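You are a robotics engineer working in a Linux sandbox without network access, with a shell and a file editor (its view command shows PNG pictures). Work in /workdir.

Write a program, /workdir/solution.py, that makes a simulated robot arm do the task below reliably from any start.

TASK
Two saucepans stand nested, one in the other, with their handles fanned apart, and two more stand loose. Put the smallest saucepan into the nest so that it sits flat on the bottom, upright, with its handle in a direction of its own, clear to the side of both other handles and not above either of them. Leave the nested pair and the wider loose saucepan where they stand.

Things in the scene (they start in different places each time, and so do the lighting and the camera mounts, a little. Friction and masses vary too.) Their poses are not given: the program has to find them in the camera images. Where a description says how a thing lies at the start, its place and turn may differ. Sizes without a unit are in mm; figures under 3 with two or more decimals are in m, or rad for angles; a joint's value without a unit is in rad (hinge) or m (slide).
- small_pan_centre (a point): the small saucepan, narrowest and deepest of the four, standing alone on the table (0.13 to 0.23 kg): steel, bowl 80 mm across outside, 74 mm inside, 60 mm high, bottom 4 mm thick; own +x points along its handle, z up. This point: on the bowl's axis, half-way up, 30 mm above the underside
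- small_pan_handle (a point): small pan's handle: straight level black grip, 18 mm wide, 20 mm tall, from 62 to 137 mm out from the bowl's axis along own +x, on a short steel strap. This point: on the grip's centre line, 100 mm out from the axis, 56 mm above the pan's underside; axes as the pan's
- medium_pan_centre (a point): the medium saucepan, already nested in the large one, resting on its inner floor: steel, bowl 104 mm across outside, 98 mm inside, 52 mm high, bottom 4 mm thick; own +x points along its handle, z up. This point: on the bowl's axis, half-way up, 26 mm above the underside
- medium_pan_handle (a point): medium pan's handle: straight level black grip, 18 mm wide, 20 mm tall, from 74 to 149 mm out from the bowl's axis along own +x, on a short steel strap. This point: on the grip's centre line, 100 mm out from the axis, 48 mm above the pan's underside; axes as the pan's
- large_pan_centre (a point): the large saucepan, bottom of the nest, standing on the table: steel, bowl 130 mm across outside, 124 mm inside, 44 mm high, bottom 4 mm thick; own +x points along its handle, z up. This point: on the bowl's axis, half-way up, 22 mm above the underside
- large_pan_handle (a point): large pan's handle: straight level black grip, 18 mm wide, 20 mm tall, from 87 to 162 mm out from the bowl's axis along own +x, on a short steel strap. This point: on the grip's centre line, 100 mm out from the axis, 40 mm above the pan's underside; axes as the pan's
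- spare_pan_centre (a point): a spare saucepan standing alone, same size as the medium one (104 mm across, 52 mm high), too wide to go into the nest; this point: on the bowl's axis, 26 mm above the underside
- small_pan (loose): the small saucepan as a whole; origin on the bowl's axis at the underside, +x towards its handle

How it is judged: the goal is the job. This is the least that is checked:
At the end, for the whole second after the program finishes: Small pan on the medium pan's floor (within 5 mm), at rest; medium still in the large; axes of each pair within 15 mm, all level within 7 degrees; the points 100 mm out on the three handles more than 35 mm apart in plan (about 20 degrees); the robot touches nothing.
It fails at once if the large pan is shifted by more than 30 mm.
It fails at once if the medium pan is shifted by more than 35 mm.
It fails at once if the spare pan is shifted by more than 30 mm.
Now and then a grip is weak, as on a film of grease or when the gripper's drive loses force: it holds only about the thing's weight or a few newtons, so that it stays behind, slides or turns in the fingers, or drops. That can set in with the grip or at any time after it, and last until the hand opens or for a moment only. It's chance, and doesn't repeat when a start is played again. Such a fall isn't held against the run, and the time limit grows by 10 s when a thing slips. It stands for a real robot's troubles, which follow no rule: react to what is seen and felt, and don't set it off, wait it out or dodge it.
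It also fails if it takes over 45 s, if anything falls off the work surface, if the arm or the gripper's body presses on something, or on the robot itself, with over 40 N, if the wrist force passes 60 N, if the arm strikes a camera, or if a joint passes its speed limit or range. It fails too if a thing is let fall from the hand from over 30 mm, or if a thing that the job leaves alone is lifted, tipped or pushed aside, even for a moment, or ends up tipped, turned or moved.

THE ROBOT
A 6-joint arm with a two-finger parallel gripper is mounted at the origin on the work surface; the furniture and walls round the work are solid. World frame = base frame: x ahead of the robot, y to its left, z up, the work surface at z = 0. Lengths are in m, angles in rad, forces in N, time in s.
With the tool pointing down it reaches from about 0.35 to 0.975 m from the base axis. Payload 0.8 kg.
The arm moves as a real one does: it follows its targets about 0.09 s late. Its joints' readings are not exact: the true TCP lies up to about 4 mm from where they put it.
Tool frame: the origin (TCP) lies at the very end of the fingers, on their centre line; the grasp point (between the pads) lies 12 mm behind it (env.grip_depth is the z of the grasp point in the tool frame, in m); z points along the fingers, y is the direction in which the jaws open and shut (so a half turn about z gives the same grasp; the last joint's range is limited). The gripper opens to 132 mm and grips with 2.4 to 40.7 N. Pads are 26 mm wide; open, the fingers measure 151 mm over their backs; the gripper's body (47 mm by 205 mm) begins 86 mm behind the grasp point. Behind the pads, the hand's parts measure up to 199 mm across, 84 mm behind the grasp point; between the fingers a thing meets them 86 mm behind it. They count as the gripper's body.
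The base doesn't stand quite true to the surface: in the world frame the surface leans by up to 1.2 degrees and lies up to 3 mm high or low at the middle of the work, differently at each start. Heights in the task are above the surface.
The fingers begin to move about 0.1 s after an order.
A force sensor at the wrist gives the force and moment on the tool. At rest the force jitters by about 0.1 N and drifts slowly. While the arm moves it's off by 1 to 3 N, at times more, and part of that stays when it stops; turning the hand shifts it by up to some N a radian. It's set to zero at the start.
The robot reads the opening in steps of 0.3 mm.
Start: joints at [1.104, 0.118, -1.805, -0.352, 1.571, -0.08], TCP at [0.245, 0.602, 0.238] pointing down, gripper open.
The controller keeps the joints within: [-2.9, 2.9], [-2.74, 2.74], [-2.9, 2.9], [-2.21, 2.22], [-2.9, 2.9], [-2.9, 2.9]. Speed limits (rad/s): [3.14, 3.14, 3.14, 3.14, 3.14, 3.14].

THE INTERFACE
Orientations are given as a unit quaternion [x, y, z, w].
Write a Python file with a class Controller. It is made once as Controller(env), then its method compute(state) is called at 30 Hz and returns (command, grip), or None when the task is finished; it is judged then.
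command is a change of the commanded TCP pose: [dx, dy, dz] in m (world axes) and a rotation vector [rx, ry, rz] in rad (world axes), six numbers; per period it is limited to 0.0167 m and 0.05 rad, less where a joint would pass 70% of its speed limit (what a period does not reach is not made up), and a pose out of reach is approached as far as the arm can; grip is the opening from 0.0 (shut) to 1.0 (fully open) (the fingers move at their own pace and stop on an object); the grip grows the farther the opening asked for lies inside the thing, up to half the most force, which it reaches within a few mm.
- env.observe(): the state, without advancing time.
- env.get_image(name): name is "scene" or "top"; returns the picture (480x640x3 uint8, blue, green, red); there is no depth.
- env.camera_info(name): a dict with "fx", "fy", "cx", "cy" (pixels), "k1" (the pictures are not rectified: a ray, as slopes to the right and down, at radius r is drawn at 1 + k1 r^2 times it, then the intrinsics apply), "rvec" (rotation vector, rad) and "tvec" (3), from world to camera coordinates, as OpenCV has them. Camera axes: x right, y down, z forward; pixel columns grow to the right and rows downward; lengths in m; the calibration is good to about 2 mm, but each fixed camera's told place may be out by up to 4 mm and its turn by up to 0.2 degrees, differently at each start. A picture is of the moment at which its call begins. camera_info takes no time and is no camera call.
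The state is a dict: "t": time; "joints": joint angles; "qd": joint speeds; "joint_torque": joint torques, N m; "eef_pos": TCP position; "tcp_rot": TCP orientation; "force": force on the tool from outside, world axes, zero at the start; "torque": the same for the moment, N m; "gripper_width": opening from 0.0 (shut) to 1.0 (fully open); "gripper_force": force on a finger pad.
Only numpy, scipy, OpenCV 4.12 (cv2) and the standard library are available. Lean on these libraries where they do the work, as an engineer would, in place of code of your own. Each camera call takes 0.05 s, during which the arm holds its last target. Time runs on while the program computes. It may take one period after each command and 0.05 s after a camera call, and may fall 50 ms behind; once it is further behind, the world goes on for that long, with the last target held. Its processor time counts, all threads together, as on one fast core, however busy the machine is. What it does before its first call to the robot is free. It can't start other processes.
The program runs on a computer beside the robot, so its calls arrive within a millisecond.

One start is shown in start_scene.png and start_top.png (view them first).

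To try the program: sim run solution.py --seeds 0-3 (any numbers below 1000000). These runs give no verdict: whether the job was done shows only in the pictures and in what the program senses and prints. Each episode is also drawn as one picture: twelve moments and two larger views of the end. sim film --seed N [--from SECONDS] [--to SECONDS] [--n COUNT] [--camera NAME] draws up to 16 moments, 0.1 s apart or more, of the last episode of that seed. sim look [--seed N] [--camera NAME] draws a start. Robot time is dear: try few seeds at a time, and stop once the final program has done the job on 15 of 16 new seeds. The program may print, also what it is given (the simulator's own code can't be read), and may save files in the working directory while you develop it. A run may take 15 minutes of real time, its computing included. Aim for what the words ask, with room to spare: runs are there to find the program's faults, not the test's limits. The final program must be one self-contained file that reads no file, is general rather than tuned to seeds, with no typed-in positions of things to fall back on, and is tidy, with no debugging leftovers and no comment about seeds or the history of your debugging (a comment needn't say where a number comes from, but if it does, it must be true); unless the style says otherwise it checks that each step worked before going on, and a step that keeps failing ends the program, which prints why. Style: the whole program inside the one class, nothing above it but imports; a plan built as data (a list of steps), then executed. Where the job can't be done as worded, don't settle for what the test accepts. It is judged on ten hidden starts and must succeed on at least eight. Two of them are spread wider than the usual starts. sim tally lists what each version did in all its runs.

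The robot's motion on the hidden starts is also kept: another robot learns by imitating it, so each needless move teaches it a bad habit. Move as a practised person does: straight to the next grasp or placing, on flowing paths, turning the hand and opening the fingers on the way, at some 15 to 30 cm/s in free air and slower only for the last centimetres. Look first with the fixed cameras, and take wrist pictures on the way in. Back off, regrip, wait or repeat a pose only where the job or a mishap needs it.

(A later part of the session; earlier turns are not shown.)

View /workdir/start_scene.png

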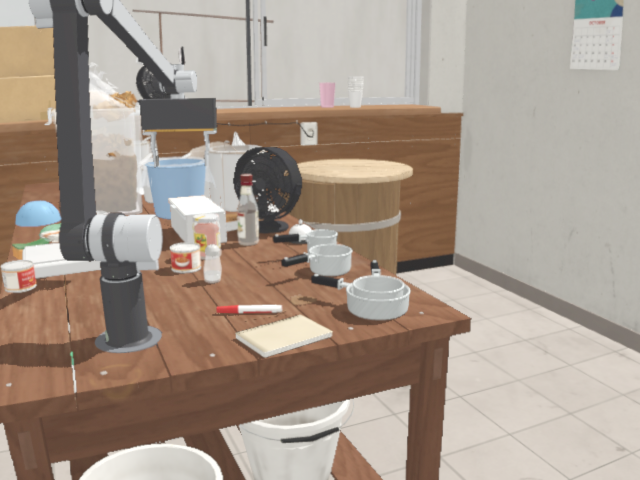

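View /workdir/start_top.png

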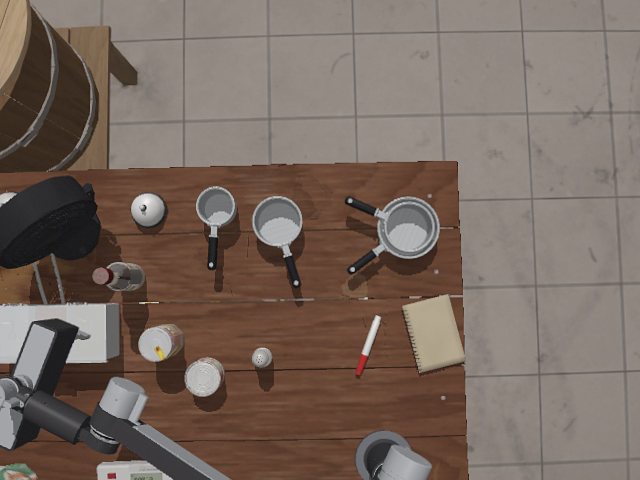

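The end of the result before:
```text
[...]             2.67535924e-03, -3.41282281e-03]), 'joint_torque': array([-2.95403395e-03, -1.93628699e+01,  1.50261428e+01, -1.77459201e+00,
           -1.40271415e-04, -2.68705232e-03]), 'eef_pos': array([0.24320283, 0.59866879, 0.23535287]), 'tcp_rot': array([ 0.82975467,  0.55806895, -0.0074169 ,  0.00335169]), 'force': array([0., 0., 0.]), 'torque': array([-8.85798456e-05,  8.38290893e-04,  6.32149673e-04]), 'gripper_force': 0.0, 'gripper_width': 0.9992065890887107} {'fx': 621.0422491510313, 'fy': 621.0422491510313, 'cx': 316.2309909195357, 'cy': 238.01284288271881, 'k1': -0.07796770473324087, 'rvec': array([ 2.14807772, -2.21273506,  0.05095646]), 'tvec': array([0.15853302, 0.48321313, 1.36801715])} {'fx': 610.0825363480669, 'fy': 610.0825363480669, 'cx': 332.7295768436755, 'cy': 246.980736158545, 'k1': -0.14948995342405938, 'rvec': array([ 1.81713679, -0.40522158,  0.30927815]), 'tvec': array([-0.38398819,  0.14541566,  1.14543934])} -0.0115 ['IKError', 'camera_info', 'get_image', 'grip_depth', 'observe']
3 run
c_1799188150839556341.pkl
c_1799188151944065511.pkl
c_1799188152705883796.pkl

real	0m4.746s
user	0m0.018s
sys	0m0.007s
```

```bash
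cd /workdir; cat > v.py <<'E'
import pickle,glob,cv2,numpy as np
fs=sorted(glob.glob('data/c_*.pkl'))
rows=[]
for f in fs:
    d=pickle.load(open(f,'rb'))
    for n in('top','scene'):
        c=d[n][1];R=cv2.Rodrigues(c['rvec'])[0];print(n,-R.T@c['tvec'])
    print((d['top'][0].astype(float)-d['top2']).std())
    t=cv2.resize(d['top'][0][150:320,120:500],None,fx=3.2,fy=3.2,interpolation=cv2.INTER_CUBIC)
    s=cv2.resize(d['scene'][0][170:340,230:460],None,fx=3.2,fy=3.2,interpolation=cv2.INTER_CUBIC)
    rows.append(np.hstack([t,s]))
cv2.imwrite('t.png',np.vstack(rows))
E
python3 v.py
```

View /workdir/t.png

```text
top [0.44214102 0.14921847 1.37388179]
scene [-0.07780879 -1.09595277  0.48194612]
2.3654014836233337
top [0.41762321 0.14381239 1.37872351]
scene [-0.10085054 -1.11942213  0.45552196]
1.4463198482504134
top [0.39899034 0.12173079 1.39860176]
scene [-0.10667829 -1.12266487  0.45701999]
1.6437261951368278
```

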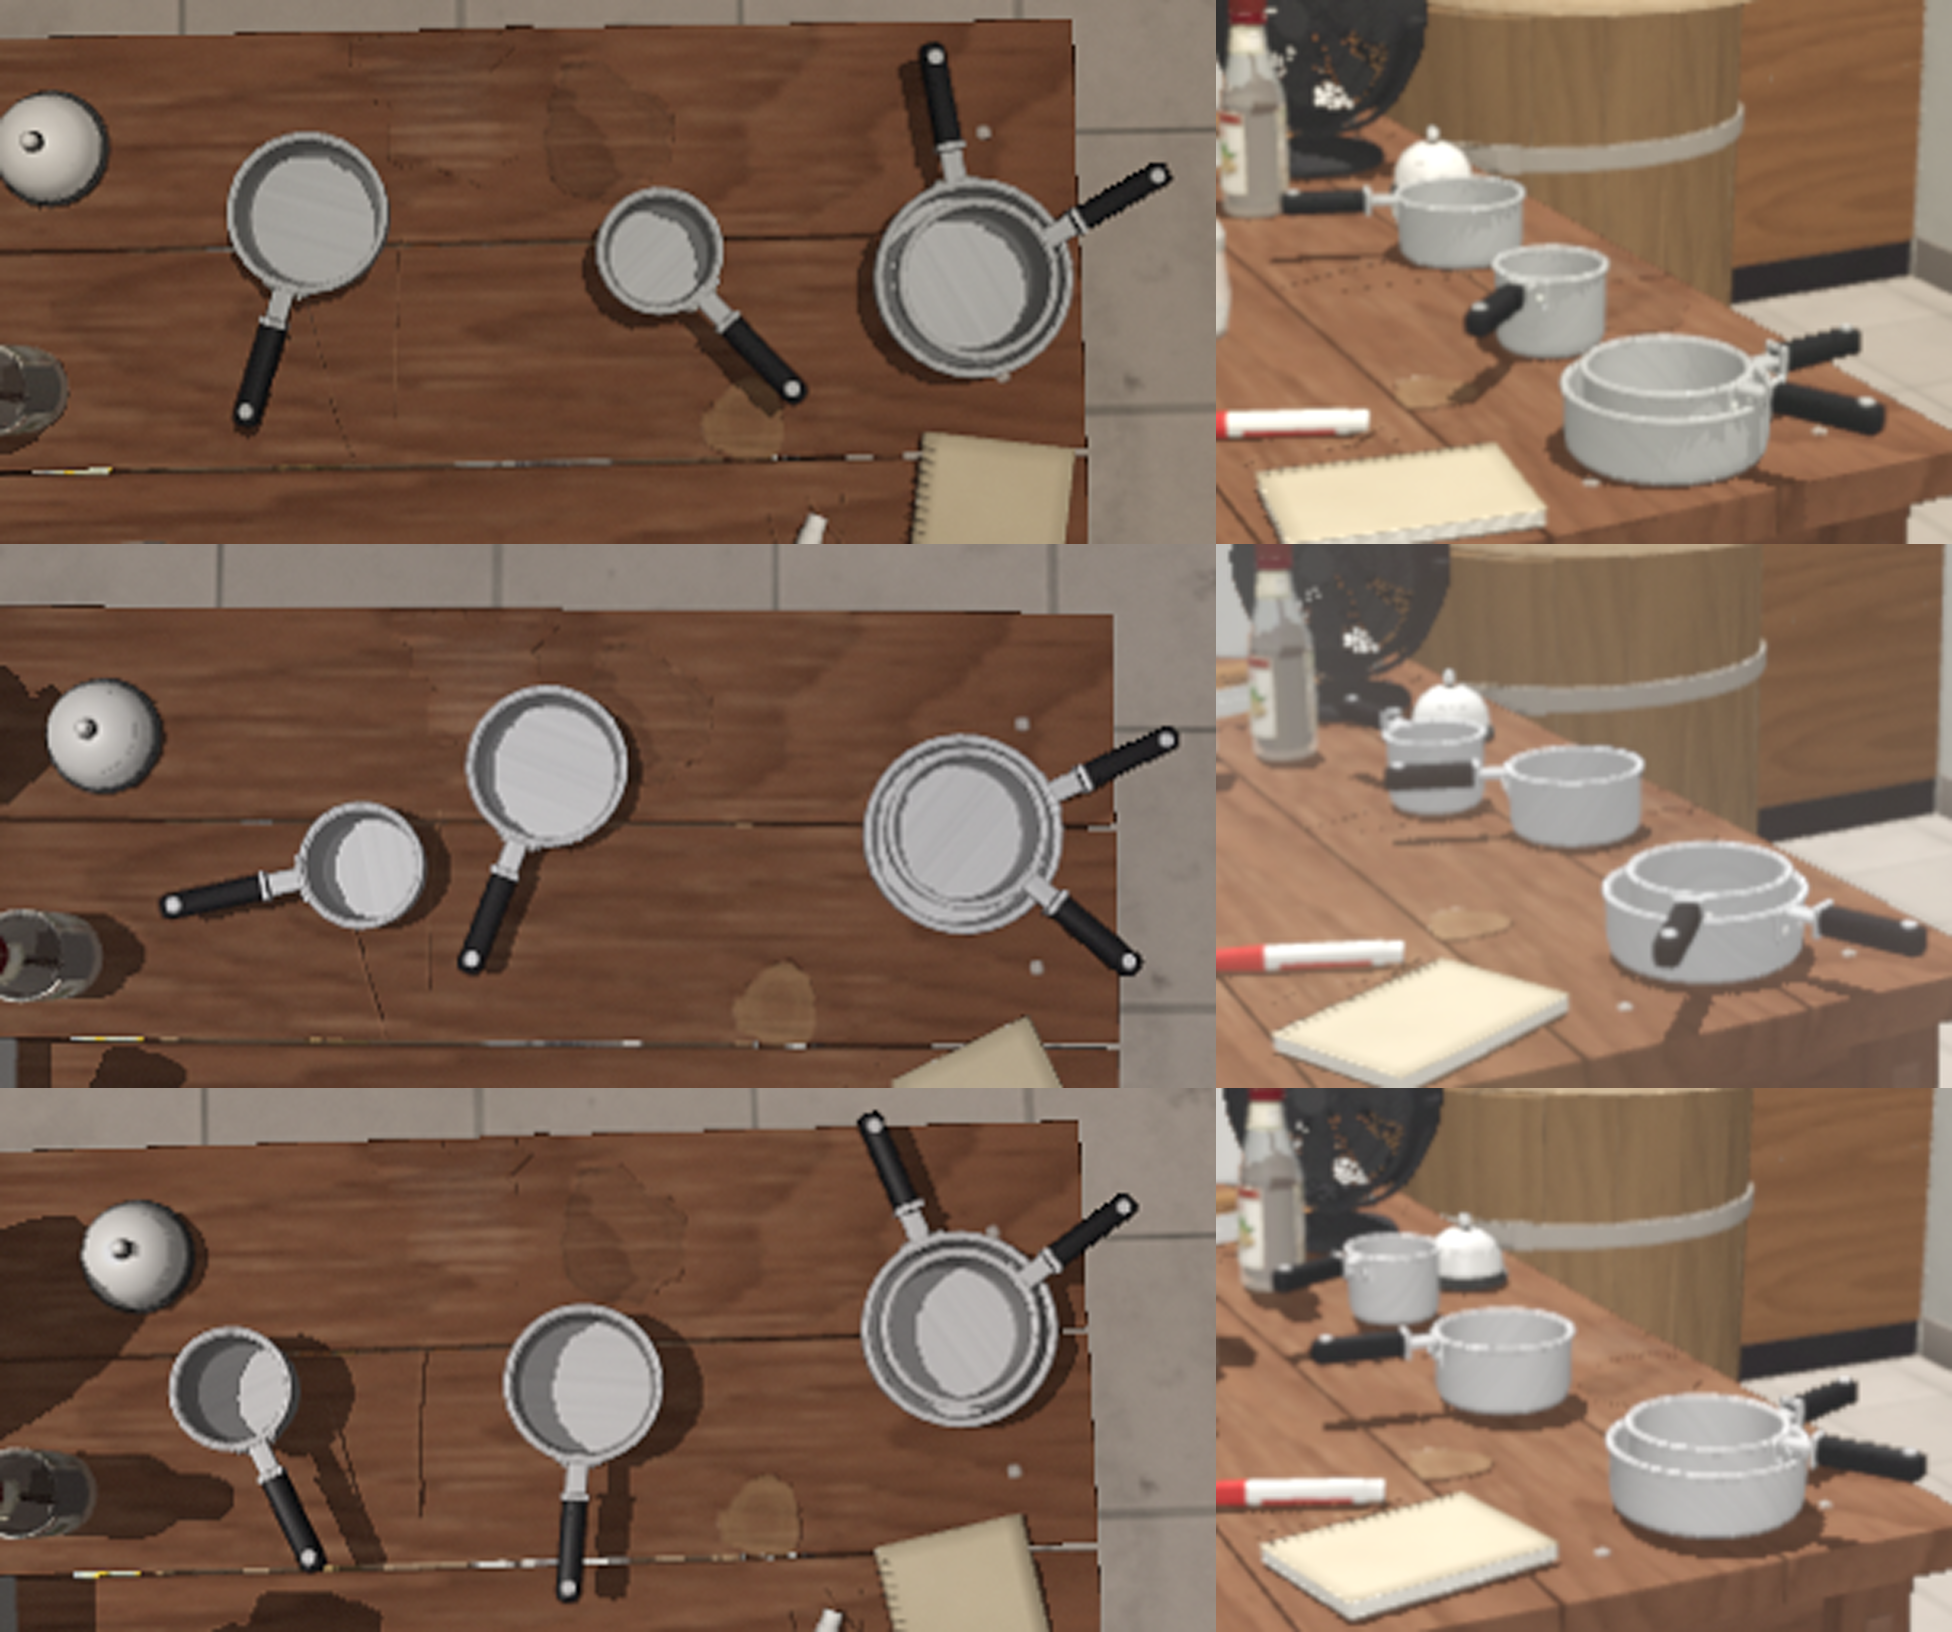

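```bash
cd /workdir; mkdir -p looks; for s in $(seq 10 45); do p=$(sim look --seed $s --camera top | cut -d' ' -f2); cp $p looks/top_$s.png; done; python3 -c "
import cv2,numpy as np
a=[cv2.putText(cv2.imread(f'looks/top_{i}.png')[130:400,50:530].copy(),str(i),(200,20),0,.6,(0,255,255),2) for i in range(10,46)]
cv2.imwrite('t.png',np.vstack([np.hstack(a[i:i+4]) for i in range(0,36,4)]))"
```

View /workdir/t.png

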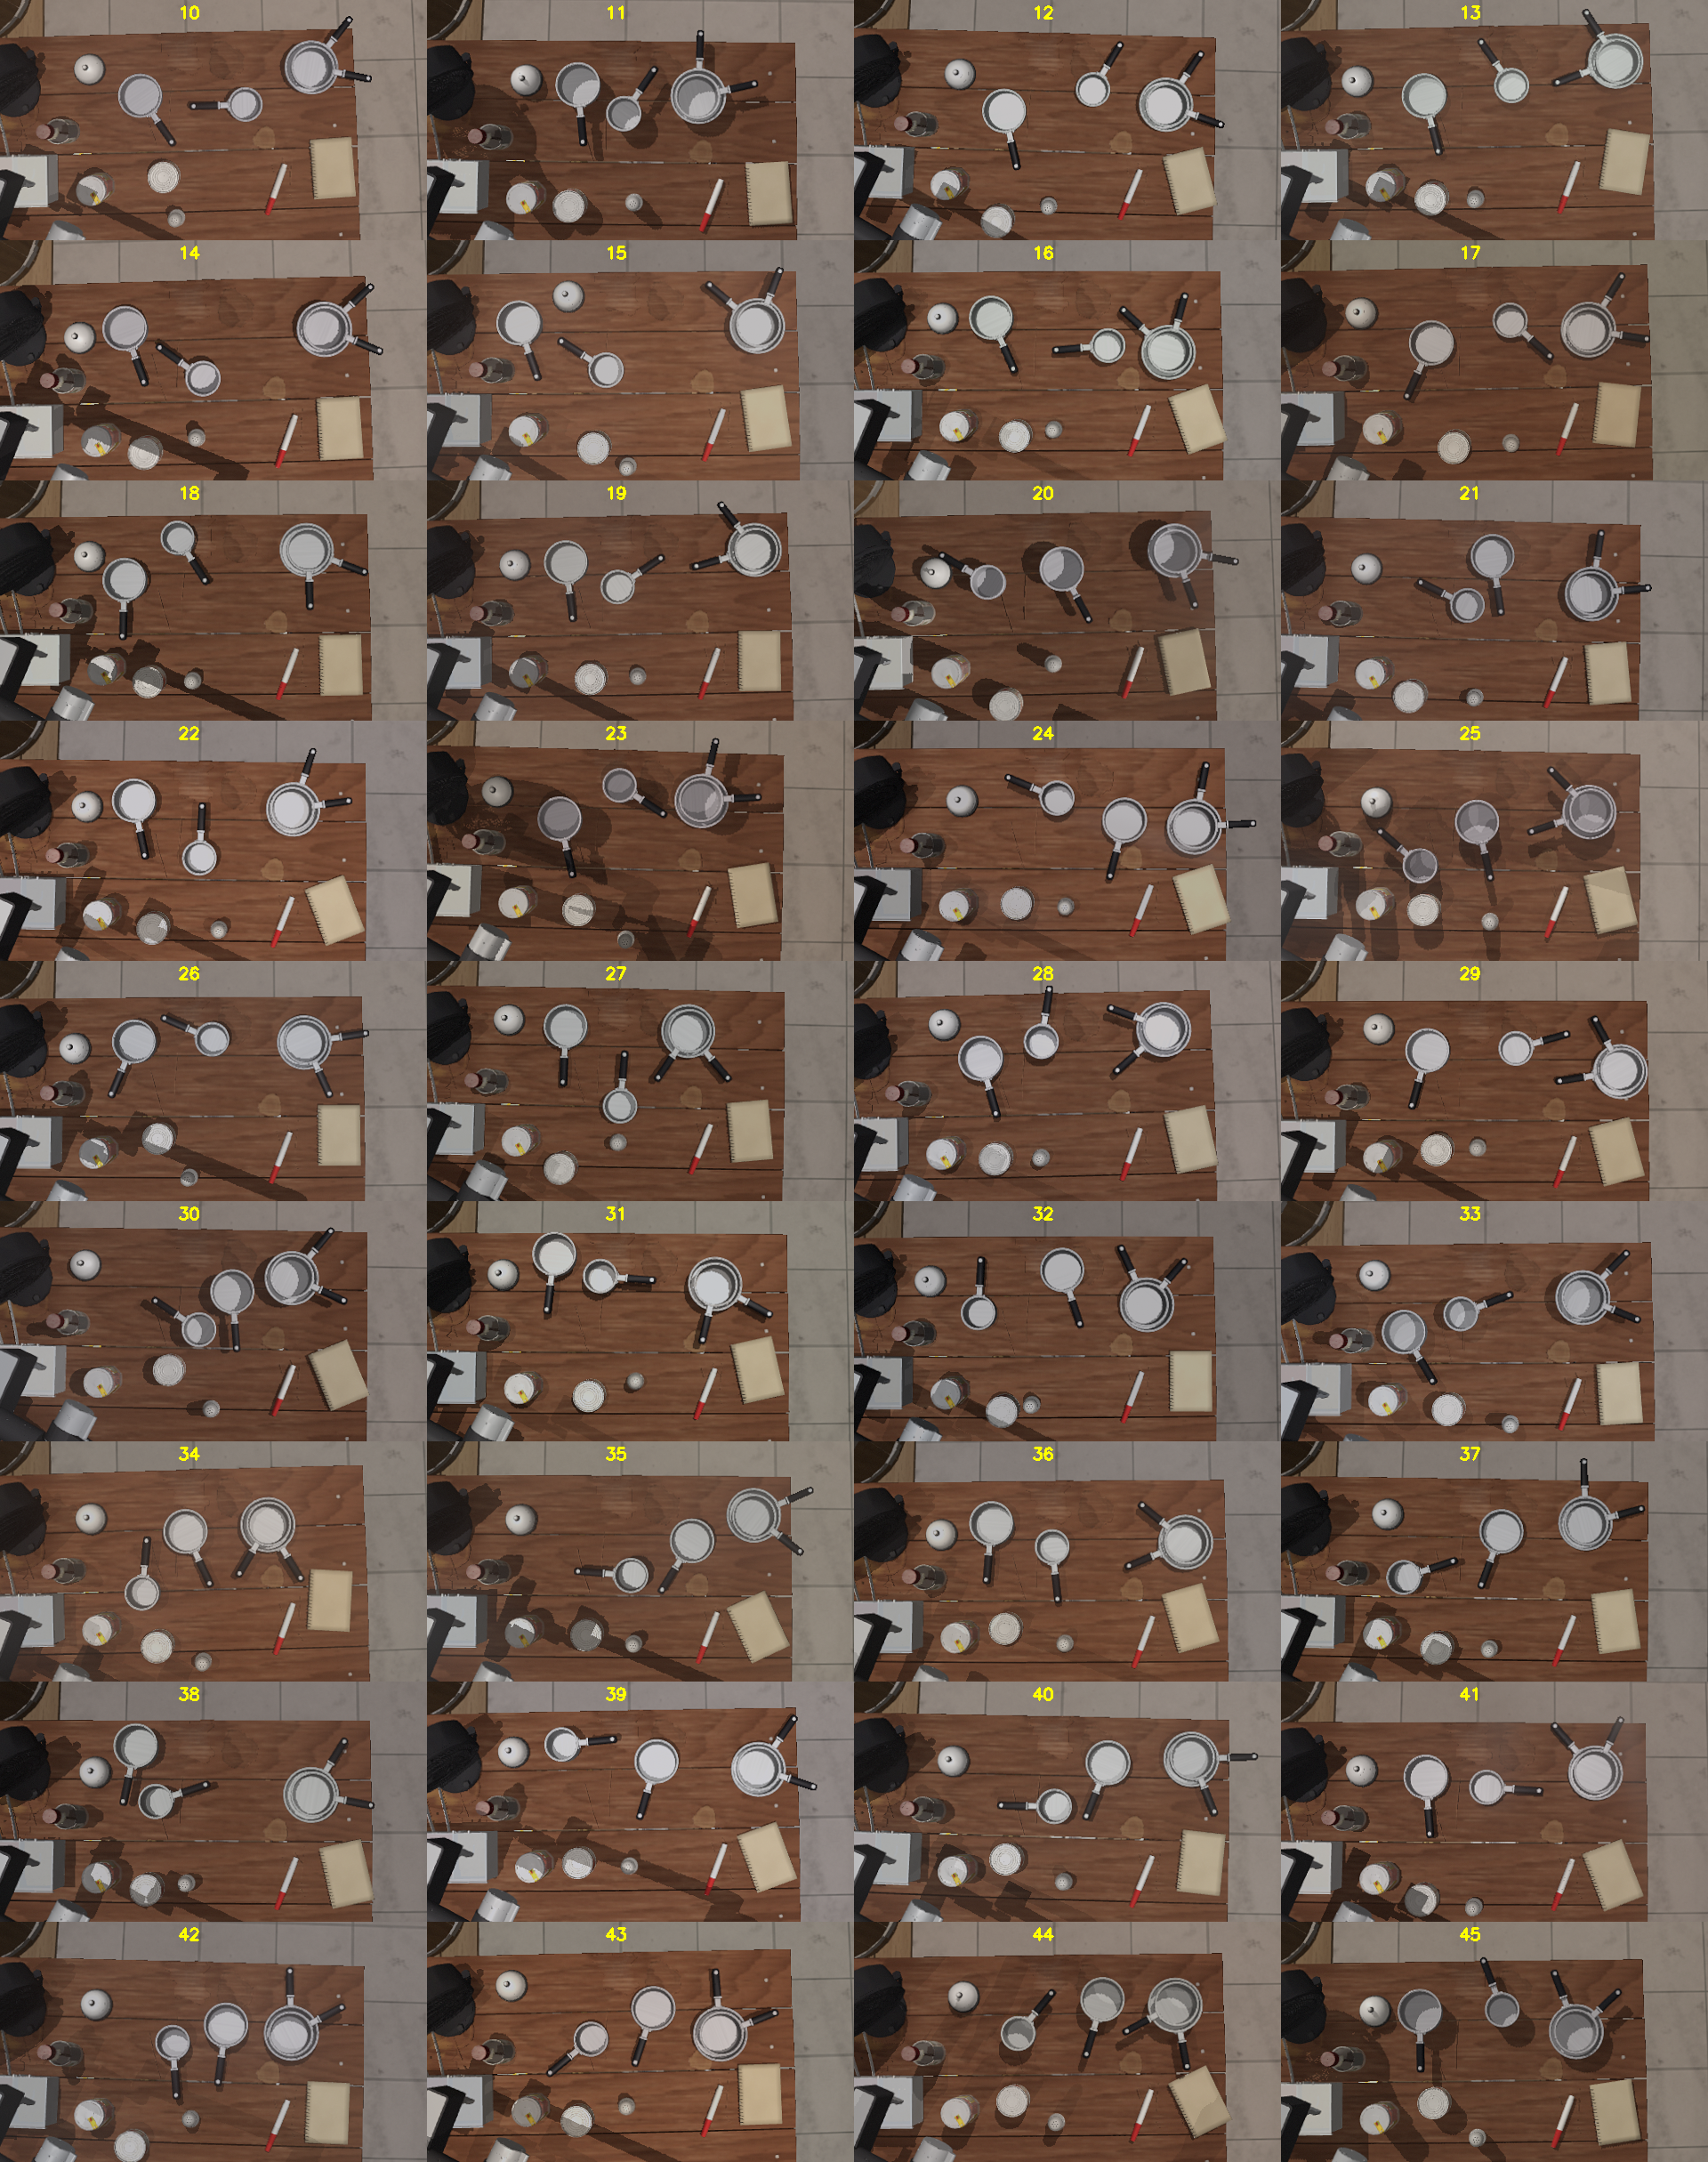

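```bash
cd /workdir; cat > per.py <<'E'
import cv2
import numpy as np
from scipy import ndimage
from scipy.spatial.transform import Rotation

class P:
    SMALL=(0.039,0.059); MEDIUM=(0.051,0.055); LARGE=(0.064,0.043); SPARE=(0.051,0.051)
    def view(self,image,info):
        light=np.log(image.astype(np.float32)+20)
        rot=cv2.Rodrigues(np.asarray(info['rvec'],float))[0]
        return dict(info,rot=rot,eye=-rot.T@info['tvec'],steel=(light[...,0]+light[...,1])/2,red=light[...,2].copy(),image=image)
    @staticmethod
    def project(view,points):
        cam=points@view['rot'].T+view['tvec']
        u,v=cam[...,0]/cam[...,2],cam[...,1]/cam[...,2]
        bend=1+view['k1']*(u*u+v*v)
        return np.stack([view['fx']*u*bend+view['cx'],view['fy']*v*bend+view['cy']],-1).astype(np.float32)
    @staticmethod
    def sample(layer,pixels):
        return cv2.remap(layer,pixels,None,cv2.INTER_LINEAR,borderMode=cv2.BORDER_REPLICATE)
    @staticmethod
    def heading(a):
        return np.stack([np.cos(a),np.sin(a),np.zeros_like(a)],-1)
    @staticmethod
    def lattice(reach,step):
        axes=[step*np.arange(-round(r/step),round(r/step)+1) for r in reach]
        return np.stack(np.meshgrid(*axes,indexing='ij'),-1).reshape(-1,3)
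    def rim_score(self,view,centres,radius,lean=Rotation.identity()):
        mid=centres.mean(0)
        ring=self.project(view,mid+lean.apply(radius*self.heading(np.linspace(0,2*np.pi,60,endpoint=False))))-self.project(view,mid)
        along=np.roll(ring,1,0)-np.roll(ring,-1,0)
        across=along[:,::-1]*np.float32([2,-2])/np.linalg.norm(along,axis=1,keepdims=True)
        px=self.project(view,centres)[:,None]+ring
        on,a,b=(self.sample(view['steel'],px+k*across) for k in (0,1,-1))
        c=view['contrast']
        return (np.tanh((on-np.maximum(a,b))/c).clip(-.2)).mean(1)
    def fit_rim(self,views,centre,radius,reach,lean=Rotation.identity()):
        reach=np.array(reach)
        for step in (0.002,0.0005):
            tries=centre+self.lattice(reach,step)
            sc=np.array([self.rim_score(v,tries,radius,lean) for v in views])
            i=sc.sum(0).argmax(); centre=tries[i]; reach=np.minimum(reach,0.002)
        return centre,sc[:,i]
    def handle_score(self,view,centre,radius):
        ang=np.radians(np.arange(360.))
        out,side=self.heading(ang)[:,None],self.heading(ang+np.pi/2)[:,None]
        def strip(layer,a,b,off):
            return self.sample(view[layer],self.project(view,centre+out*(radius+np.linspace(a,b,12))[:,None]+off*side))
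        grip=np.maximum(strip('red',.030,.080,.005),strip('red',.030,.080,-.005))
        flank=sum(np.tanh((strip('red',.030,.080,o)-grip)/.5).mean(1) for o in(.012,-.012))/2
        dark=strip('steel',.030,.080,0).mean(1)
        strap=strip('steel',.004,.018,0).mean(1)-dark
        rivet=strip('steel',.085,.097,0).max(1)-dark
        return flank.clip(0)*np.tanh(np.minimum(strap,rivet)/.4).clip(0)
    def find(self,top,pan,avoid=()):
        radius,h=pan; step=.002
        xs,ys=np.arange(.15,.85,step),np.arange(-.4,.7,step)
        plane=np.stack(np.meshgrid(xs,ys,[.052],indexing='ij'),-1)[:,:,0]
        if 'thin' not in top:
            plan=self.sample(top['steel'],self.project(top,plane))
            top['thin']=np.tanh(cv2.morphologyEx(plan,cv2.MORPH_TOPHAT,cv2.getStructuringElement(cv2.MORPH_ELLIPSE,(5,5)))/.2)
        n=round(radius/step)+5
        d=np.hypot(*np.mgrid[-n:n+1,-n:n+1])-radius/step
        k=np.exp(-d**2/1.5)-.6*np.exp(-(d-3)**2/1.5)-.4*np.exp(-(d+3)**2/1.5)
        votes=cv2.filter2D(top['thin'],-1,k)
        pk=votes==cv2.dilate(votes,np.ones((15,15)))
        for c,r in avoid: pk[pk]=np.linalg.norm((plane[pk]-c)[:,:2],axis=1)>r
        res=[]
        for c in plane[pk][np.argsort(-votes[pk])[:5]]:
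            c,s=self.fit_rim([top],np.r_[c[:2],h],radius,(.004,.004,0))
            hs=self.handle_score(top,c,radius)
            res.append((s[0]*hs.max(),s[0],hs.max(),c,hs))
        res.sort(key=lambda r:-r[0])
        return res
E
cat > tp.py <<'E'
from per import *
import pickle,glob,time
p=P();d=pickle.load(open(sorted(glob.glob('data/c_*'))[1],'rb'))
out=[]
for i in range(10,46):
    im=cv2.imread(f'looks/top_{i}.png');t=time.time()
    v=p.view(im,d['top'][1]);v['contrast']=.3
    L=p.find(v,p.LARGE);M,ms=p.fit_rim([v],L[0][3]+[0,0,.012],p.MEDIUM[0],(.012,.012,0))
    Sp=p.find(v,p.SPARE,[(M,.08)]);S=p.find(v,p.SMALL,[(M,.07),(Sp[0][3],.06)])
    hs=np.maximum(L[0][4],p.handle_score(v,M,p.MEDIUM[0]))
    pk=np.flatnonzero(hs==ndimage.maximum_filter1d(hs,25,mode='wrap'));pk=pk[np.argsort(-hs[pk])][:3]
    print(i,'%.2f'%(time.time()-t),*['| %.2f %.2f (2nd %.2f %.2f)'%(r[0][1],r[0][2],r[1][1],r[1][2]) for r in(L,Sp,S)],ms.round(2),((M-L[0][3])*1e3).round(1),hs[pk].round(2),(pk[0]-pk[1])%360)
    b=cv2.resize(im,None,fx=2,fy=2,interpolation=cv2.INTER_CUBIC)
    def dots(pts,col):
        for q in p.project(v,pts): cv2.circle(b,tuple(np.round(q*2+.5).astype(int).tolist()),1,col,-1)
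    A=p.heading(np.linspace(0,6.28,20))
    for c,r,col in((L[0][3],.064,(255,0,0)),(M,.051,(0,255,0)),(Sp[0][3],.051,(0,255,255)),(S[0][3],.039,(0,0,255))): dots(c+r*A,col)
    for c,a in((M,pk[0]),(M,pk[1]),(S[0][3],S[0][4].argmax())): dots(c+np.linspace(.06,.14,6)[:,None]*p.heading(np.radians(a)),(0,255,0))
    out.append(b[270:680,280:1020])
cv2.imwrite('t.png',np.vstack([np.hstack([out[j-10] for j in r]) for r in((11,13,16),(20,23,25),(29,35,44))]))
E
python3 tp.py
```

View /workdir/t.png

```text
10 0.07 | 0.54 0.88 (2nd 0.13 0.17) | 0.77 0.84 (2nd 0.13 0.52) | 0.78 0.78 (2nd 0.17 0.08) [0.46] [-1.5 -1.5 12. ] [0.92 0.88 0.03] 296
11 0.06 | 0.79 0.85 (2nd 0.16 0.13) | 0.68 0.89 (2nd 0.15 0.78) | 0.65 0.88 (2nd 0.19 0.10) [0.61] [-1.5  2.5 12. ] [0.9  0.85 0.1 ] 284
12 0.07 | 0.59 0.76 (2nd 0.14 0.06) | 0.58 0.90 (2nd 0.10 0.66) | 0.65 0.90 (2nd 0.12 0.08) [0.41] [-1.5 -1.  12. ] [0.85 0.76 0.07] 284
13 0.06 | 0.62 0.56 (2nd 0.13 0.31) | 0.53 0.52 (2nd 0.12 0.63) | 0.77 0.75 (2nd 0.15 0.09) [0.42] [-1.5 -2.5 12. ] [0.58 0.56 0.01] 283
14 0.07 | 0.78 0.64 (2nd 0.12 0.58) | 0.75 0.73 (2nd 0.13 0.16) | 0.83 0.67 (2nd 0.15 0.31) [0.54] [ 1.  -0.5 12. ] [0.86 0.54 0.01] 295
15 0.06 | 0.64 0.54 (2nd 0.14 0.17) | 0.54 0.72 (2nd 0.15 0.50) | 0.72 0.62 (2nd 0.16 0.10) [0.41] [ 2.  -1.5 12. ] [0.54 0.51 0.02] 73
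16 0.07 | 0.74 0.78 (2nd 0.10 0.08) | 0.67 0.85 (2nd 0.15 0.13) | 0.81 0.84 (2nd 0.18 0.10) [0.48] [ 2.  -1.5 12. ] [0.79 0.78 0.06] 298
17 0.06 | 0.69 0.75 (2nd 0.08 0.08) | 0.48 0.57 (2nd 0.14 0.38) | 0.58 0.61 (2nd 0.17 0.04) [0.42] [-2. -1. 12.] [0.75 0.59 0.02] 67
18 0.07 | 0.62 0.91 (2nd 0.12 0.55) | 0.52 0.66 (2nd 0.08 0.11) | 0.65 0.68 (2nd 0.07 0.05) [0.46] [ 0.  -2.5 12. ] [0.91 0.86 0.03] 68
19 0.07 | 0.65 0.89 (2nd 0.07 0.19) | 0.63 0.57 (2nd 0.15 0.14) | 0.82 0.79 (2nd 0.11 0.17) [0.49] [-1.  -1.5 12. ] [0.89 0.85 0.03] 68
20 0.07 | 0.73 0.82 (2nd 0.10 0.76) | 0.76 0.91 (2nd 0.10 0.18) | 0.77 0.66 (2nd 0.09 0.22) [0.59] [-3.  -0.5 12. ] [0.82 0.6  0.03] 61
21 0.06 | 0.76 0.69 (2nd 0.10 0.52) | 0.75 0.55 (2nd 0.14 0.37) | 0.88 0.60 (2nd 0.15 0.09) [0.45] [ 1.5  2.5 12. ] [0.88 0.62 0.01] 284
22 0.07 | 0.80 0.94 (2nd 0.14 0.11) | 0.64 0.74 (2nd 0.18 0.13) | 0.75 0.74 (2nd 0.14 0.14) [0.56] [-0.5  2.5 12. ] [0.94 0.9  0.02] 63
23 0.06 | 0.79 0.94 (2nd 0.10 0.74) | 0.85 0.77 (2nd 0.13 0.05) | 0.90 0.73 (2nd 0.12 0.05) [0.76] [ 1.5  1.5 12. ] [0.94 0.8  0.08] 74
24 0.07 | 0.77 0.74 (2nd 0.12 0.74) | 0.86 0.92 (2nd 0.14 0.62) | 0.58 0.77 (2nd 0.15 0.10) [0.52] [ 0.  0. 12.] [0.95 0.74 0.03] 285
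25 0.06 | 0.75 0.79 (2nd 0.09 0.07) | 0.75 0.67 (2nd 0.12 0.61) | 0.77 0.80 (2nd 0.12 0.04) [0.65] [ 2.5 -2.  12. ] [0.79 0.79 0.06] 64
26 0.06 | 0.75 0.62 (2nd 0.15 0.35) | 0.61 0.63 (2nd 0.09 0.48) | 0.70 0.66 (2nd 0.04 0.17) [0.54] [ 0.5 -2.5 12. ] [0.73 0.62 0.01] 286
27 0.06 | 0.75 0.73 (2nd 0.11 0.13) | 0.73 0.82 (2nd 0.14 0.27) | 0.84 0.80 (2nd 0.15 0.11) [0.58] [-1.5 -3.  12. ] [0.81 0.73 0.02] 286
28 0.07 | 0.81 0.88 (2nd 0.14 0.37) | 0.62 0.85 (2nd 0.11 0.57) | 0.57 0.83 (2nd 0.17 0.12) [0.45] [ 2.  -1.5 12. ] [0.88 0.88 0.03] 62
29 0.06 | 0.62 0.92 (2nd 0.07 0.21) | 0.54 0.80 (2nd 0.14 0.73) | 0.72 0.94 (2nd 0.15 0.11) [0.38] [ 3. -1. 12.] [0.92 0.83 0.01] 71
30 0.07 | 0.76 0.70 (2nd 0.09 0.49) | 0.81 0.81 (2nd 0.12 0.36) | 0.88 0.74 (2nd 0.11 0.21) [0.54] [ 2.5  0.5 12. ] [0.87 0.7  0.11] 285
31 0.06 | 0.79 0.25 (2nd 0.10 0.35) | 0.60 0.75 (2nd 0.09 0.30) | 0.63 0.44 (2nd 0.08 0.23) [0.48] [-3.   0.5 12. ] [0.7  0.25 0.02] 286
32 0.07 | 0.81 0.80 (2nd 0.14 0.30) | 0.75 0.92 (2nd 0.14 0.72) | 0.57 0.82 (2nd 0.18 0.10) [0.49] [ 0.  3. 12.] [0.89 0.8  0.04] 294
33 0.06 | 0.85 0.84 (2nd 0.12 0.27) | 0.85 0.87 (2nd 0.09 0.19) | 0.82 0.87 (2nd 0.07 0.36) [0.66] [ 0.  -0.5 12. ] [0.87 0.84 0.01] 293
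34 0.07 | 0.84 0.56 (2nd 0.13 0.41) | 0.75 0.61 (2nd 0.14 0.55) | 0.74 0.78 (2nd 0.13 0.04) [0.64] [ 0. -1. 12.] [0.6  0.56 0.07] 299
35 0.06 | 0.83 0.88 (2nd 0.13 0.39) | 0.89 0.68 (2nd 0.14 0.37) | 0.73 0.51 (2nd 0.13 0.06) [0.61] [-3.5  0.5 12. ] [0.88 0.74 0.01] 62
36 0.07 | 0.80 0.75 (2nd 0.12 0.53) | 0.59 0.69 (2nd 0.12 0.34) | 0.65 0.87 (2nd 0.08 0.43) [0.56] [-0.5  1.  12. ] [0.75 0.72 0.01] 62
37 0.06 | 0.65 0.94 (2nd 0.14 0.58) | 0.77 0.82 (2nd 0.13 0.10) | 0.55 0.83 (2nd 0.15 0.11) [0.53] [-0.5 -0.5 12. ] [0.94 0.85 0.05] 77
38 0.06 | 0.74 0.81 (2nd 0.14 0.08) | 0.53 0.84 (2nd 0.07 0.19) | 0.59 0.72 (2nd 0.08 0.14) [0.37] [ 1. -4. 12.] [0.81 0.62 0.02] 292
39 0.06 | 0.68 0.79 (2nd 0.12 0.76) | 0.82 0.87 (2nd 0.07 0.17) | 0.64 0.76 (2nd 0.14 0.07) [0.56] [ 1.  1. 12.] [0.88 0.79 0.02] 286
40 0.06 | 0.58 0.86 (2nd 0.09 0.68) | 0.71 0.56 (2nd 0.13 0.70) | 0.53 0.71 (2nd 0.16 0.16) [0.52] [ 2.  0. 12.] [0.86 0.66 0.02] 71
41 0.06 | 0.51 0.47 (2nd 0.13 0.22) | 0.54 0.60 (2nd 0.09 0.08) | 0.61 0.51 (2nd 0.13 0.21) [0.37] [ 2.5  0.5 12. ] [0.52 0.47 0.03] 293
42 0.07 | 0.87 0.70 (2nd 0.16 0.14) | 0.76 0.60 (2nd 0.14 0.40) | 0.66 0.58 (2nd 0.15 0.08) [0.59] [-2.5  2.5 12. ] [0.7  0.58 0.02] 64
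43 0.06 | 0.75 0.69 (2nd 0.11 0.38) | 0.90 0.77 (2nd 0.12 0.29) | 0.70 0.75 (2nd 0.15 0.06) [0.53] [ 0.5 -1.5 12. ] [0.76 0.69 0.09] 287
44 0.06 | 0.80 0.85 (2nd 0.09 0.33) | 0.73 0.89 (2nd 0.11 0.55) | 0.74 0.87 (2nd 0.15 0.17) [0.65] [ 2. -2. 12.] [0.89 0.85 0.06] 289
45 0.06 | 0.79 0.92 (2nd 0.05 0.36) | 0.69 0.92 (2nd 0.14 0.70) | 0.72 0.91 (2nd 0.08 0.04) [0.68] [ 0.   1.5 12. ] [0.92 0.92 0.07] 293
```

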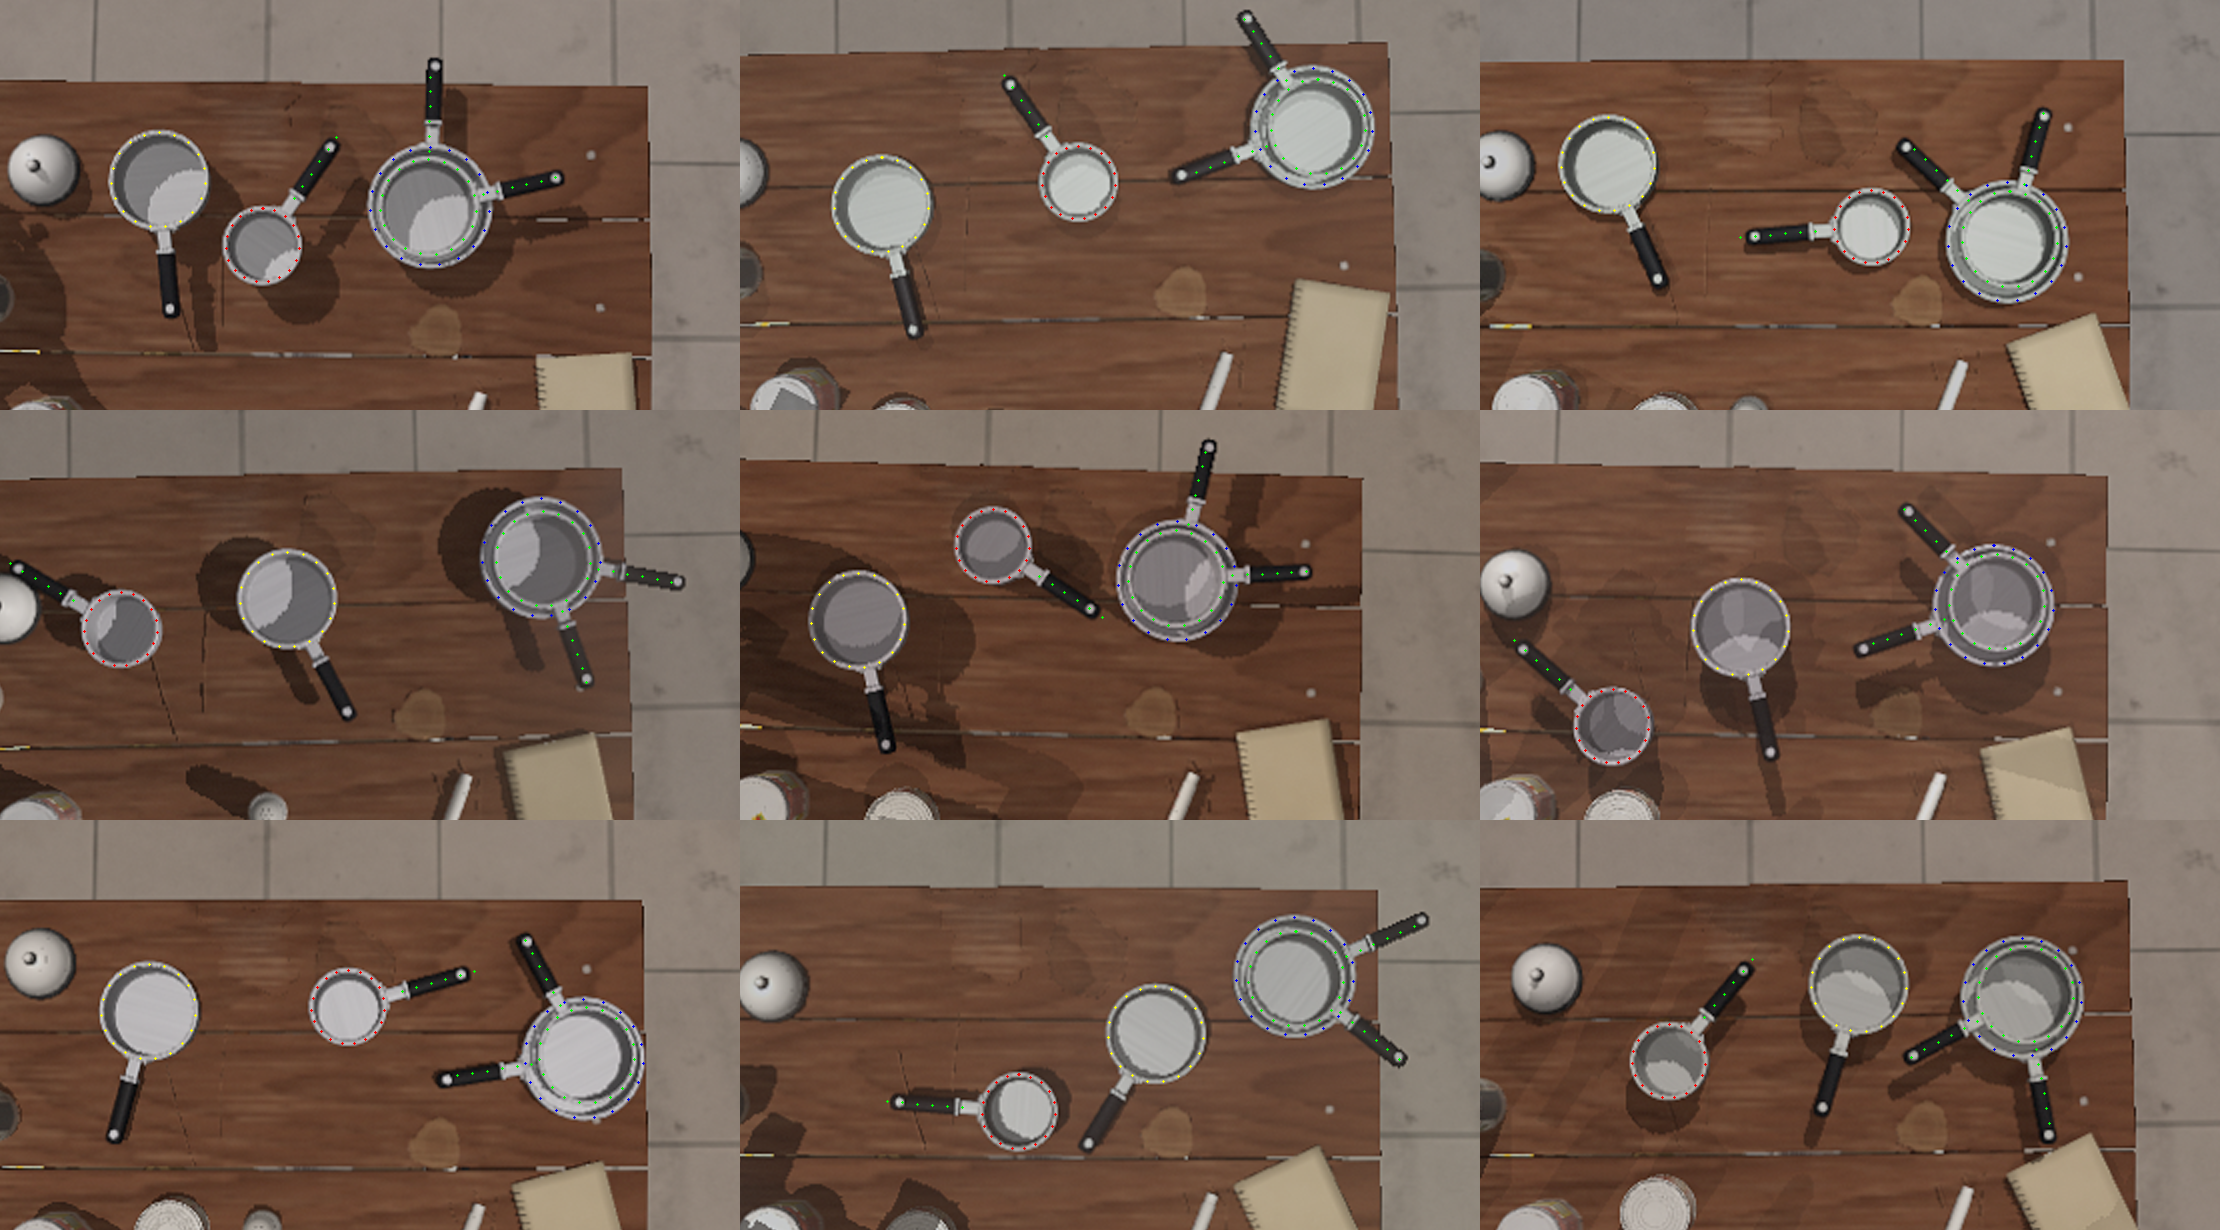

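```bash
cd /workdir; cat > ts.py <<'E'
from per import *
import pickle,glob,time
from scipy.optimize import least_squares
p=P();rows=[]
for f in sorted(glob.glob('data/c_*')):
    d=pickle.load(open(f,'rb'))
    v=p.view(*d['top']);v['contrast']=.3;w=p.view(*d['scene']);w['contrast']=.12
    L=p.find(v,p.LARGE);M,ms=p.fit_rim([v],L[0][3]+[0,0,.012],p.MEDIUM[0],(.012,.012,0))
    Sp=p.find(v,p.SPARE,[(M,.08)]);S=p.find(v,p.SMALL,[(M,.07),(Sp[0][3],.06)])
    b=cv2.resize(w['image'],None,fx=4,fy=4,interpolation=cv2.INTER_CUBIC)
    for c,(r,h) in((L[0][3],p.LARGE),(M,p.MEDIUM),(Sp[0][3],p.SPARE),(S[0][3],p.SMALL)):
        t=time.time();c2,s=p.fit_rim([v,w],c,r,(.010,.004,.016));t=time.time()-t
        c3,s3=p.fit_rim([w],c,r,(.012,0,.016))
        print(c.round(4),((c2-c)*1e3).round(1),s.round(2),'scene alone',((c3-c)*1e3).round(1),s3.round(2),round(t,3), [p.fit_rim([v],c,r+k,(.002,.002,0))[1][0].round(2).item().__round__(2) for k in(-.001,0,.001)])
        for q in p.project(w,c3+r*p.heading(np.linspace(0,6.28,20))): cv2.circle(b,tuple(np.round(q*4+1.5).astype(int).tolist()),1,(0,0,255),-1)
    rows.append(b[300:1400,480:1850])
    # bottle cap
    def cap(im,box):
        x0,y0,x1,y1=box;a=im[y0:y1,x0:x1].astype(int);m=(a[...,2]>1.8*a[...,1])&(a[...,0]>a[...,1]-3);ys,xs=np.nonzero(m);return xs.mean()+x0,ys.min()+y0
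    print('cap',cap(w['image'],(225,150,265,200)))
d=pickle.load(open(sorted(glob.glob('data/c_*'))[0],'rb'));v=p.view(*d['top']);w=p.view(*d['scene'])
for n,a,b in(('bottle',(98,271),(239,166)),('bell',(130,194),(297,210)),('salt',(267,333),(225,237)),('can',(216,342),(204,241)),('juice',(152,340),(200,210))):
    r=least_squares(lambda x:np.r_[p.project(v,x)-a,p.project(w,x)-b],[.4,.4,.1],diff_step=1e-2);print(n,r.x.round(3),r.fun.round(1))
cv2.imwrite('t.png',np.hstack(rows[:2]))
E
python3 ts.py
```

View /workdir/t.png

```text
[ 0.472 -0.095  0.043] [0.  0.5 5.5] [0.77 0.13] scene alone [7. 0. 0.] [0.41] 0.005 [0.66, 0.78, 0.71]
[ 0.471 -0.096  0.055] [0.5 0.  0.5] [0.42 0.2 ] scene alone [ 7.   0.  -0.5] [0.66] 0.005 [0.38, 0.44, 0.43]
[0.523 0.351 0.051] [ 1.  -0.5  1.5] [0.63 0.21] scene alone [5.  0.  0.5] [0.44] 0.004 [0.55, 0.67, 0.65]
[0.4925 0.117  0.059 ] [0.5 0.  0.5] [0.69 0.32] scene alone [6.5 0.  0. ] [0.77] 0.004 [0.45, 0.69, 0.7]
cap (np.float64(239.2), np.int64(174))
[ 0.499 -0.068  0.043] [0.  0.5 3.5] [0.69 0.49] scene alone [-0.5  0.   4. ] [0.49] 0.004 [0.43, 0.67, 0.67]
[ 0.5025 -0.069   0.055 ] [-0.5  0.5  3.5] [0.5  0.84] scene alone [-1.  0.  4.] [0.83] 0.004 [0.27, 0.49, 0.44]
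[0.5435 0.212  0.051 ] [-1.5 -0.5  8.5] [0.63 0.78] scene alone [-1.5  0.   8.5] [0.78] 0.004 [0.45, 0.6, 0.64]
[0.476  0.3365 0.059 ] [-0.5 -1.5 11.5] [0.48 0.52] scene alone [ 0.  0. 11.] [0.51] 0.004 [0.39, 0.46, 0.49]
/workdir/ts.py:19: RuntimeWarning: Mean of empty slice.
  x0,y0,x1,y1=box;a=im[y0:y1,x0:x1].astype(int);m=(a[...,2]>1.8*a[...,1])&(a[...,0]>a[...,1]-3);ys,xs=np.nonzero(m);return xs.mean()+x0,ys.min()+y0
numpy/_core/_methods.py:144: RuntimeWarning: invalid value encountered in scalar divide
  ret = ret.dtype.type(ret / rcount)
Traceback (most recent call last):
  File "/workdir/ts.py", line 20, in <module>
    print('cap',cap(w['image'],(225,150,265,200)))
                ~~~^^^^^^^^^^^^^^^^^^^^^^^^^^^^^^
  File "/workdir/ts.py", line 19, in cap
    x0,y0,x1,y1=box;a=im[y0:y1,x0:x1].astype(int);m=(a[...,2]>1.8*a[...,1])&(a[...,0]>a[...,1]-3);ys,xs=np.nonzero(m);return xs.mean()+x0,ys.min()+y0
                                                                                                                                          ~~~~~~^^
ValueError: zero-size array to reduction operation minimum which has no identity
```

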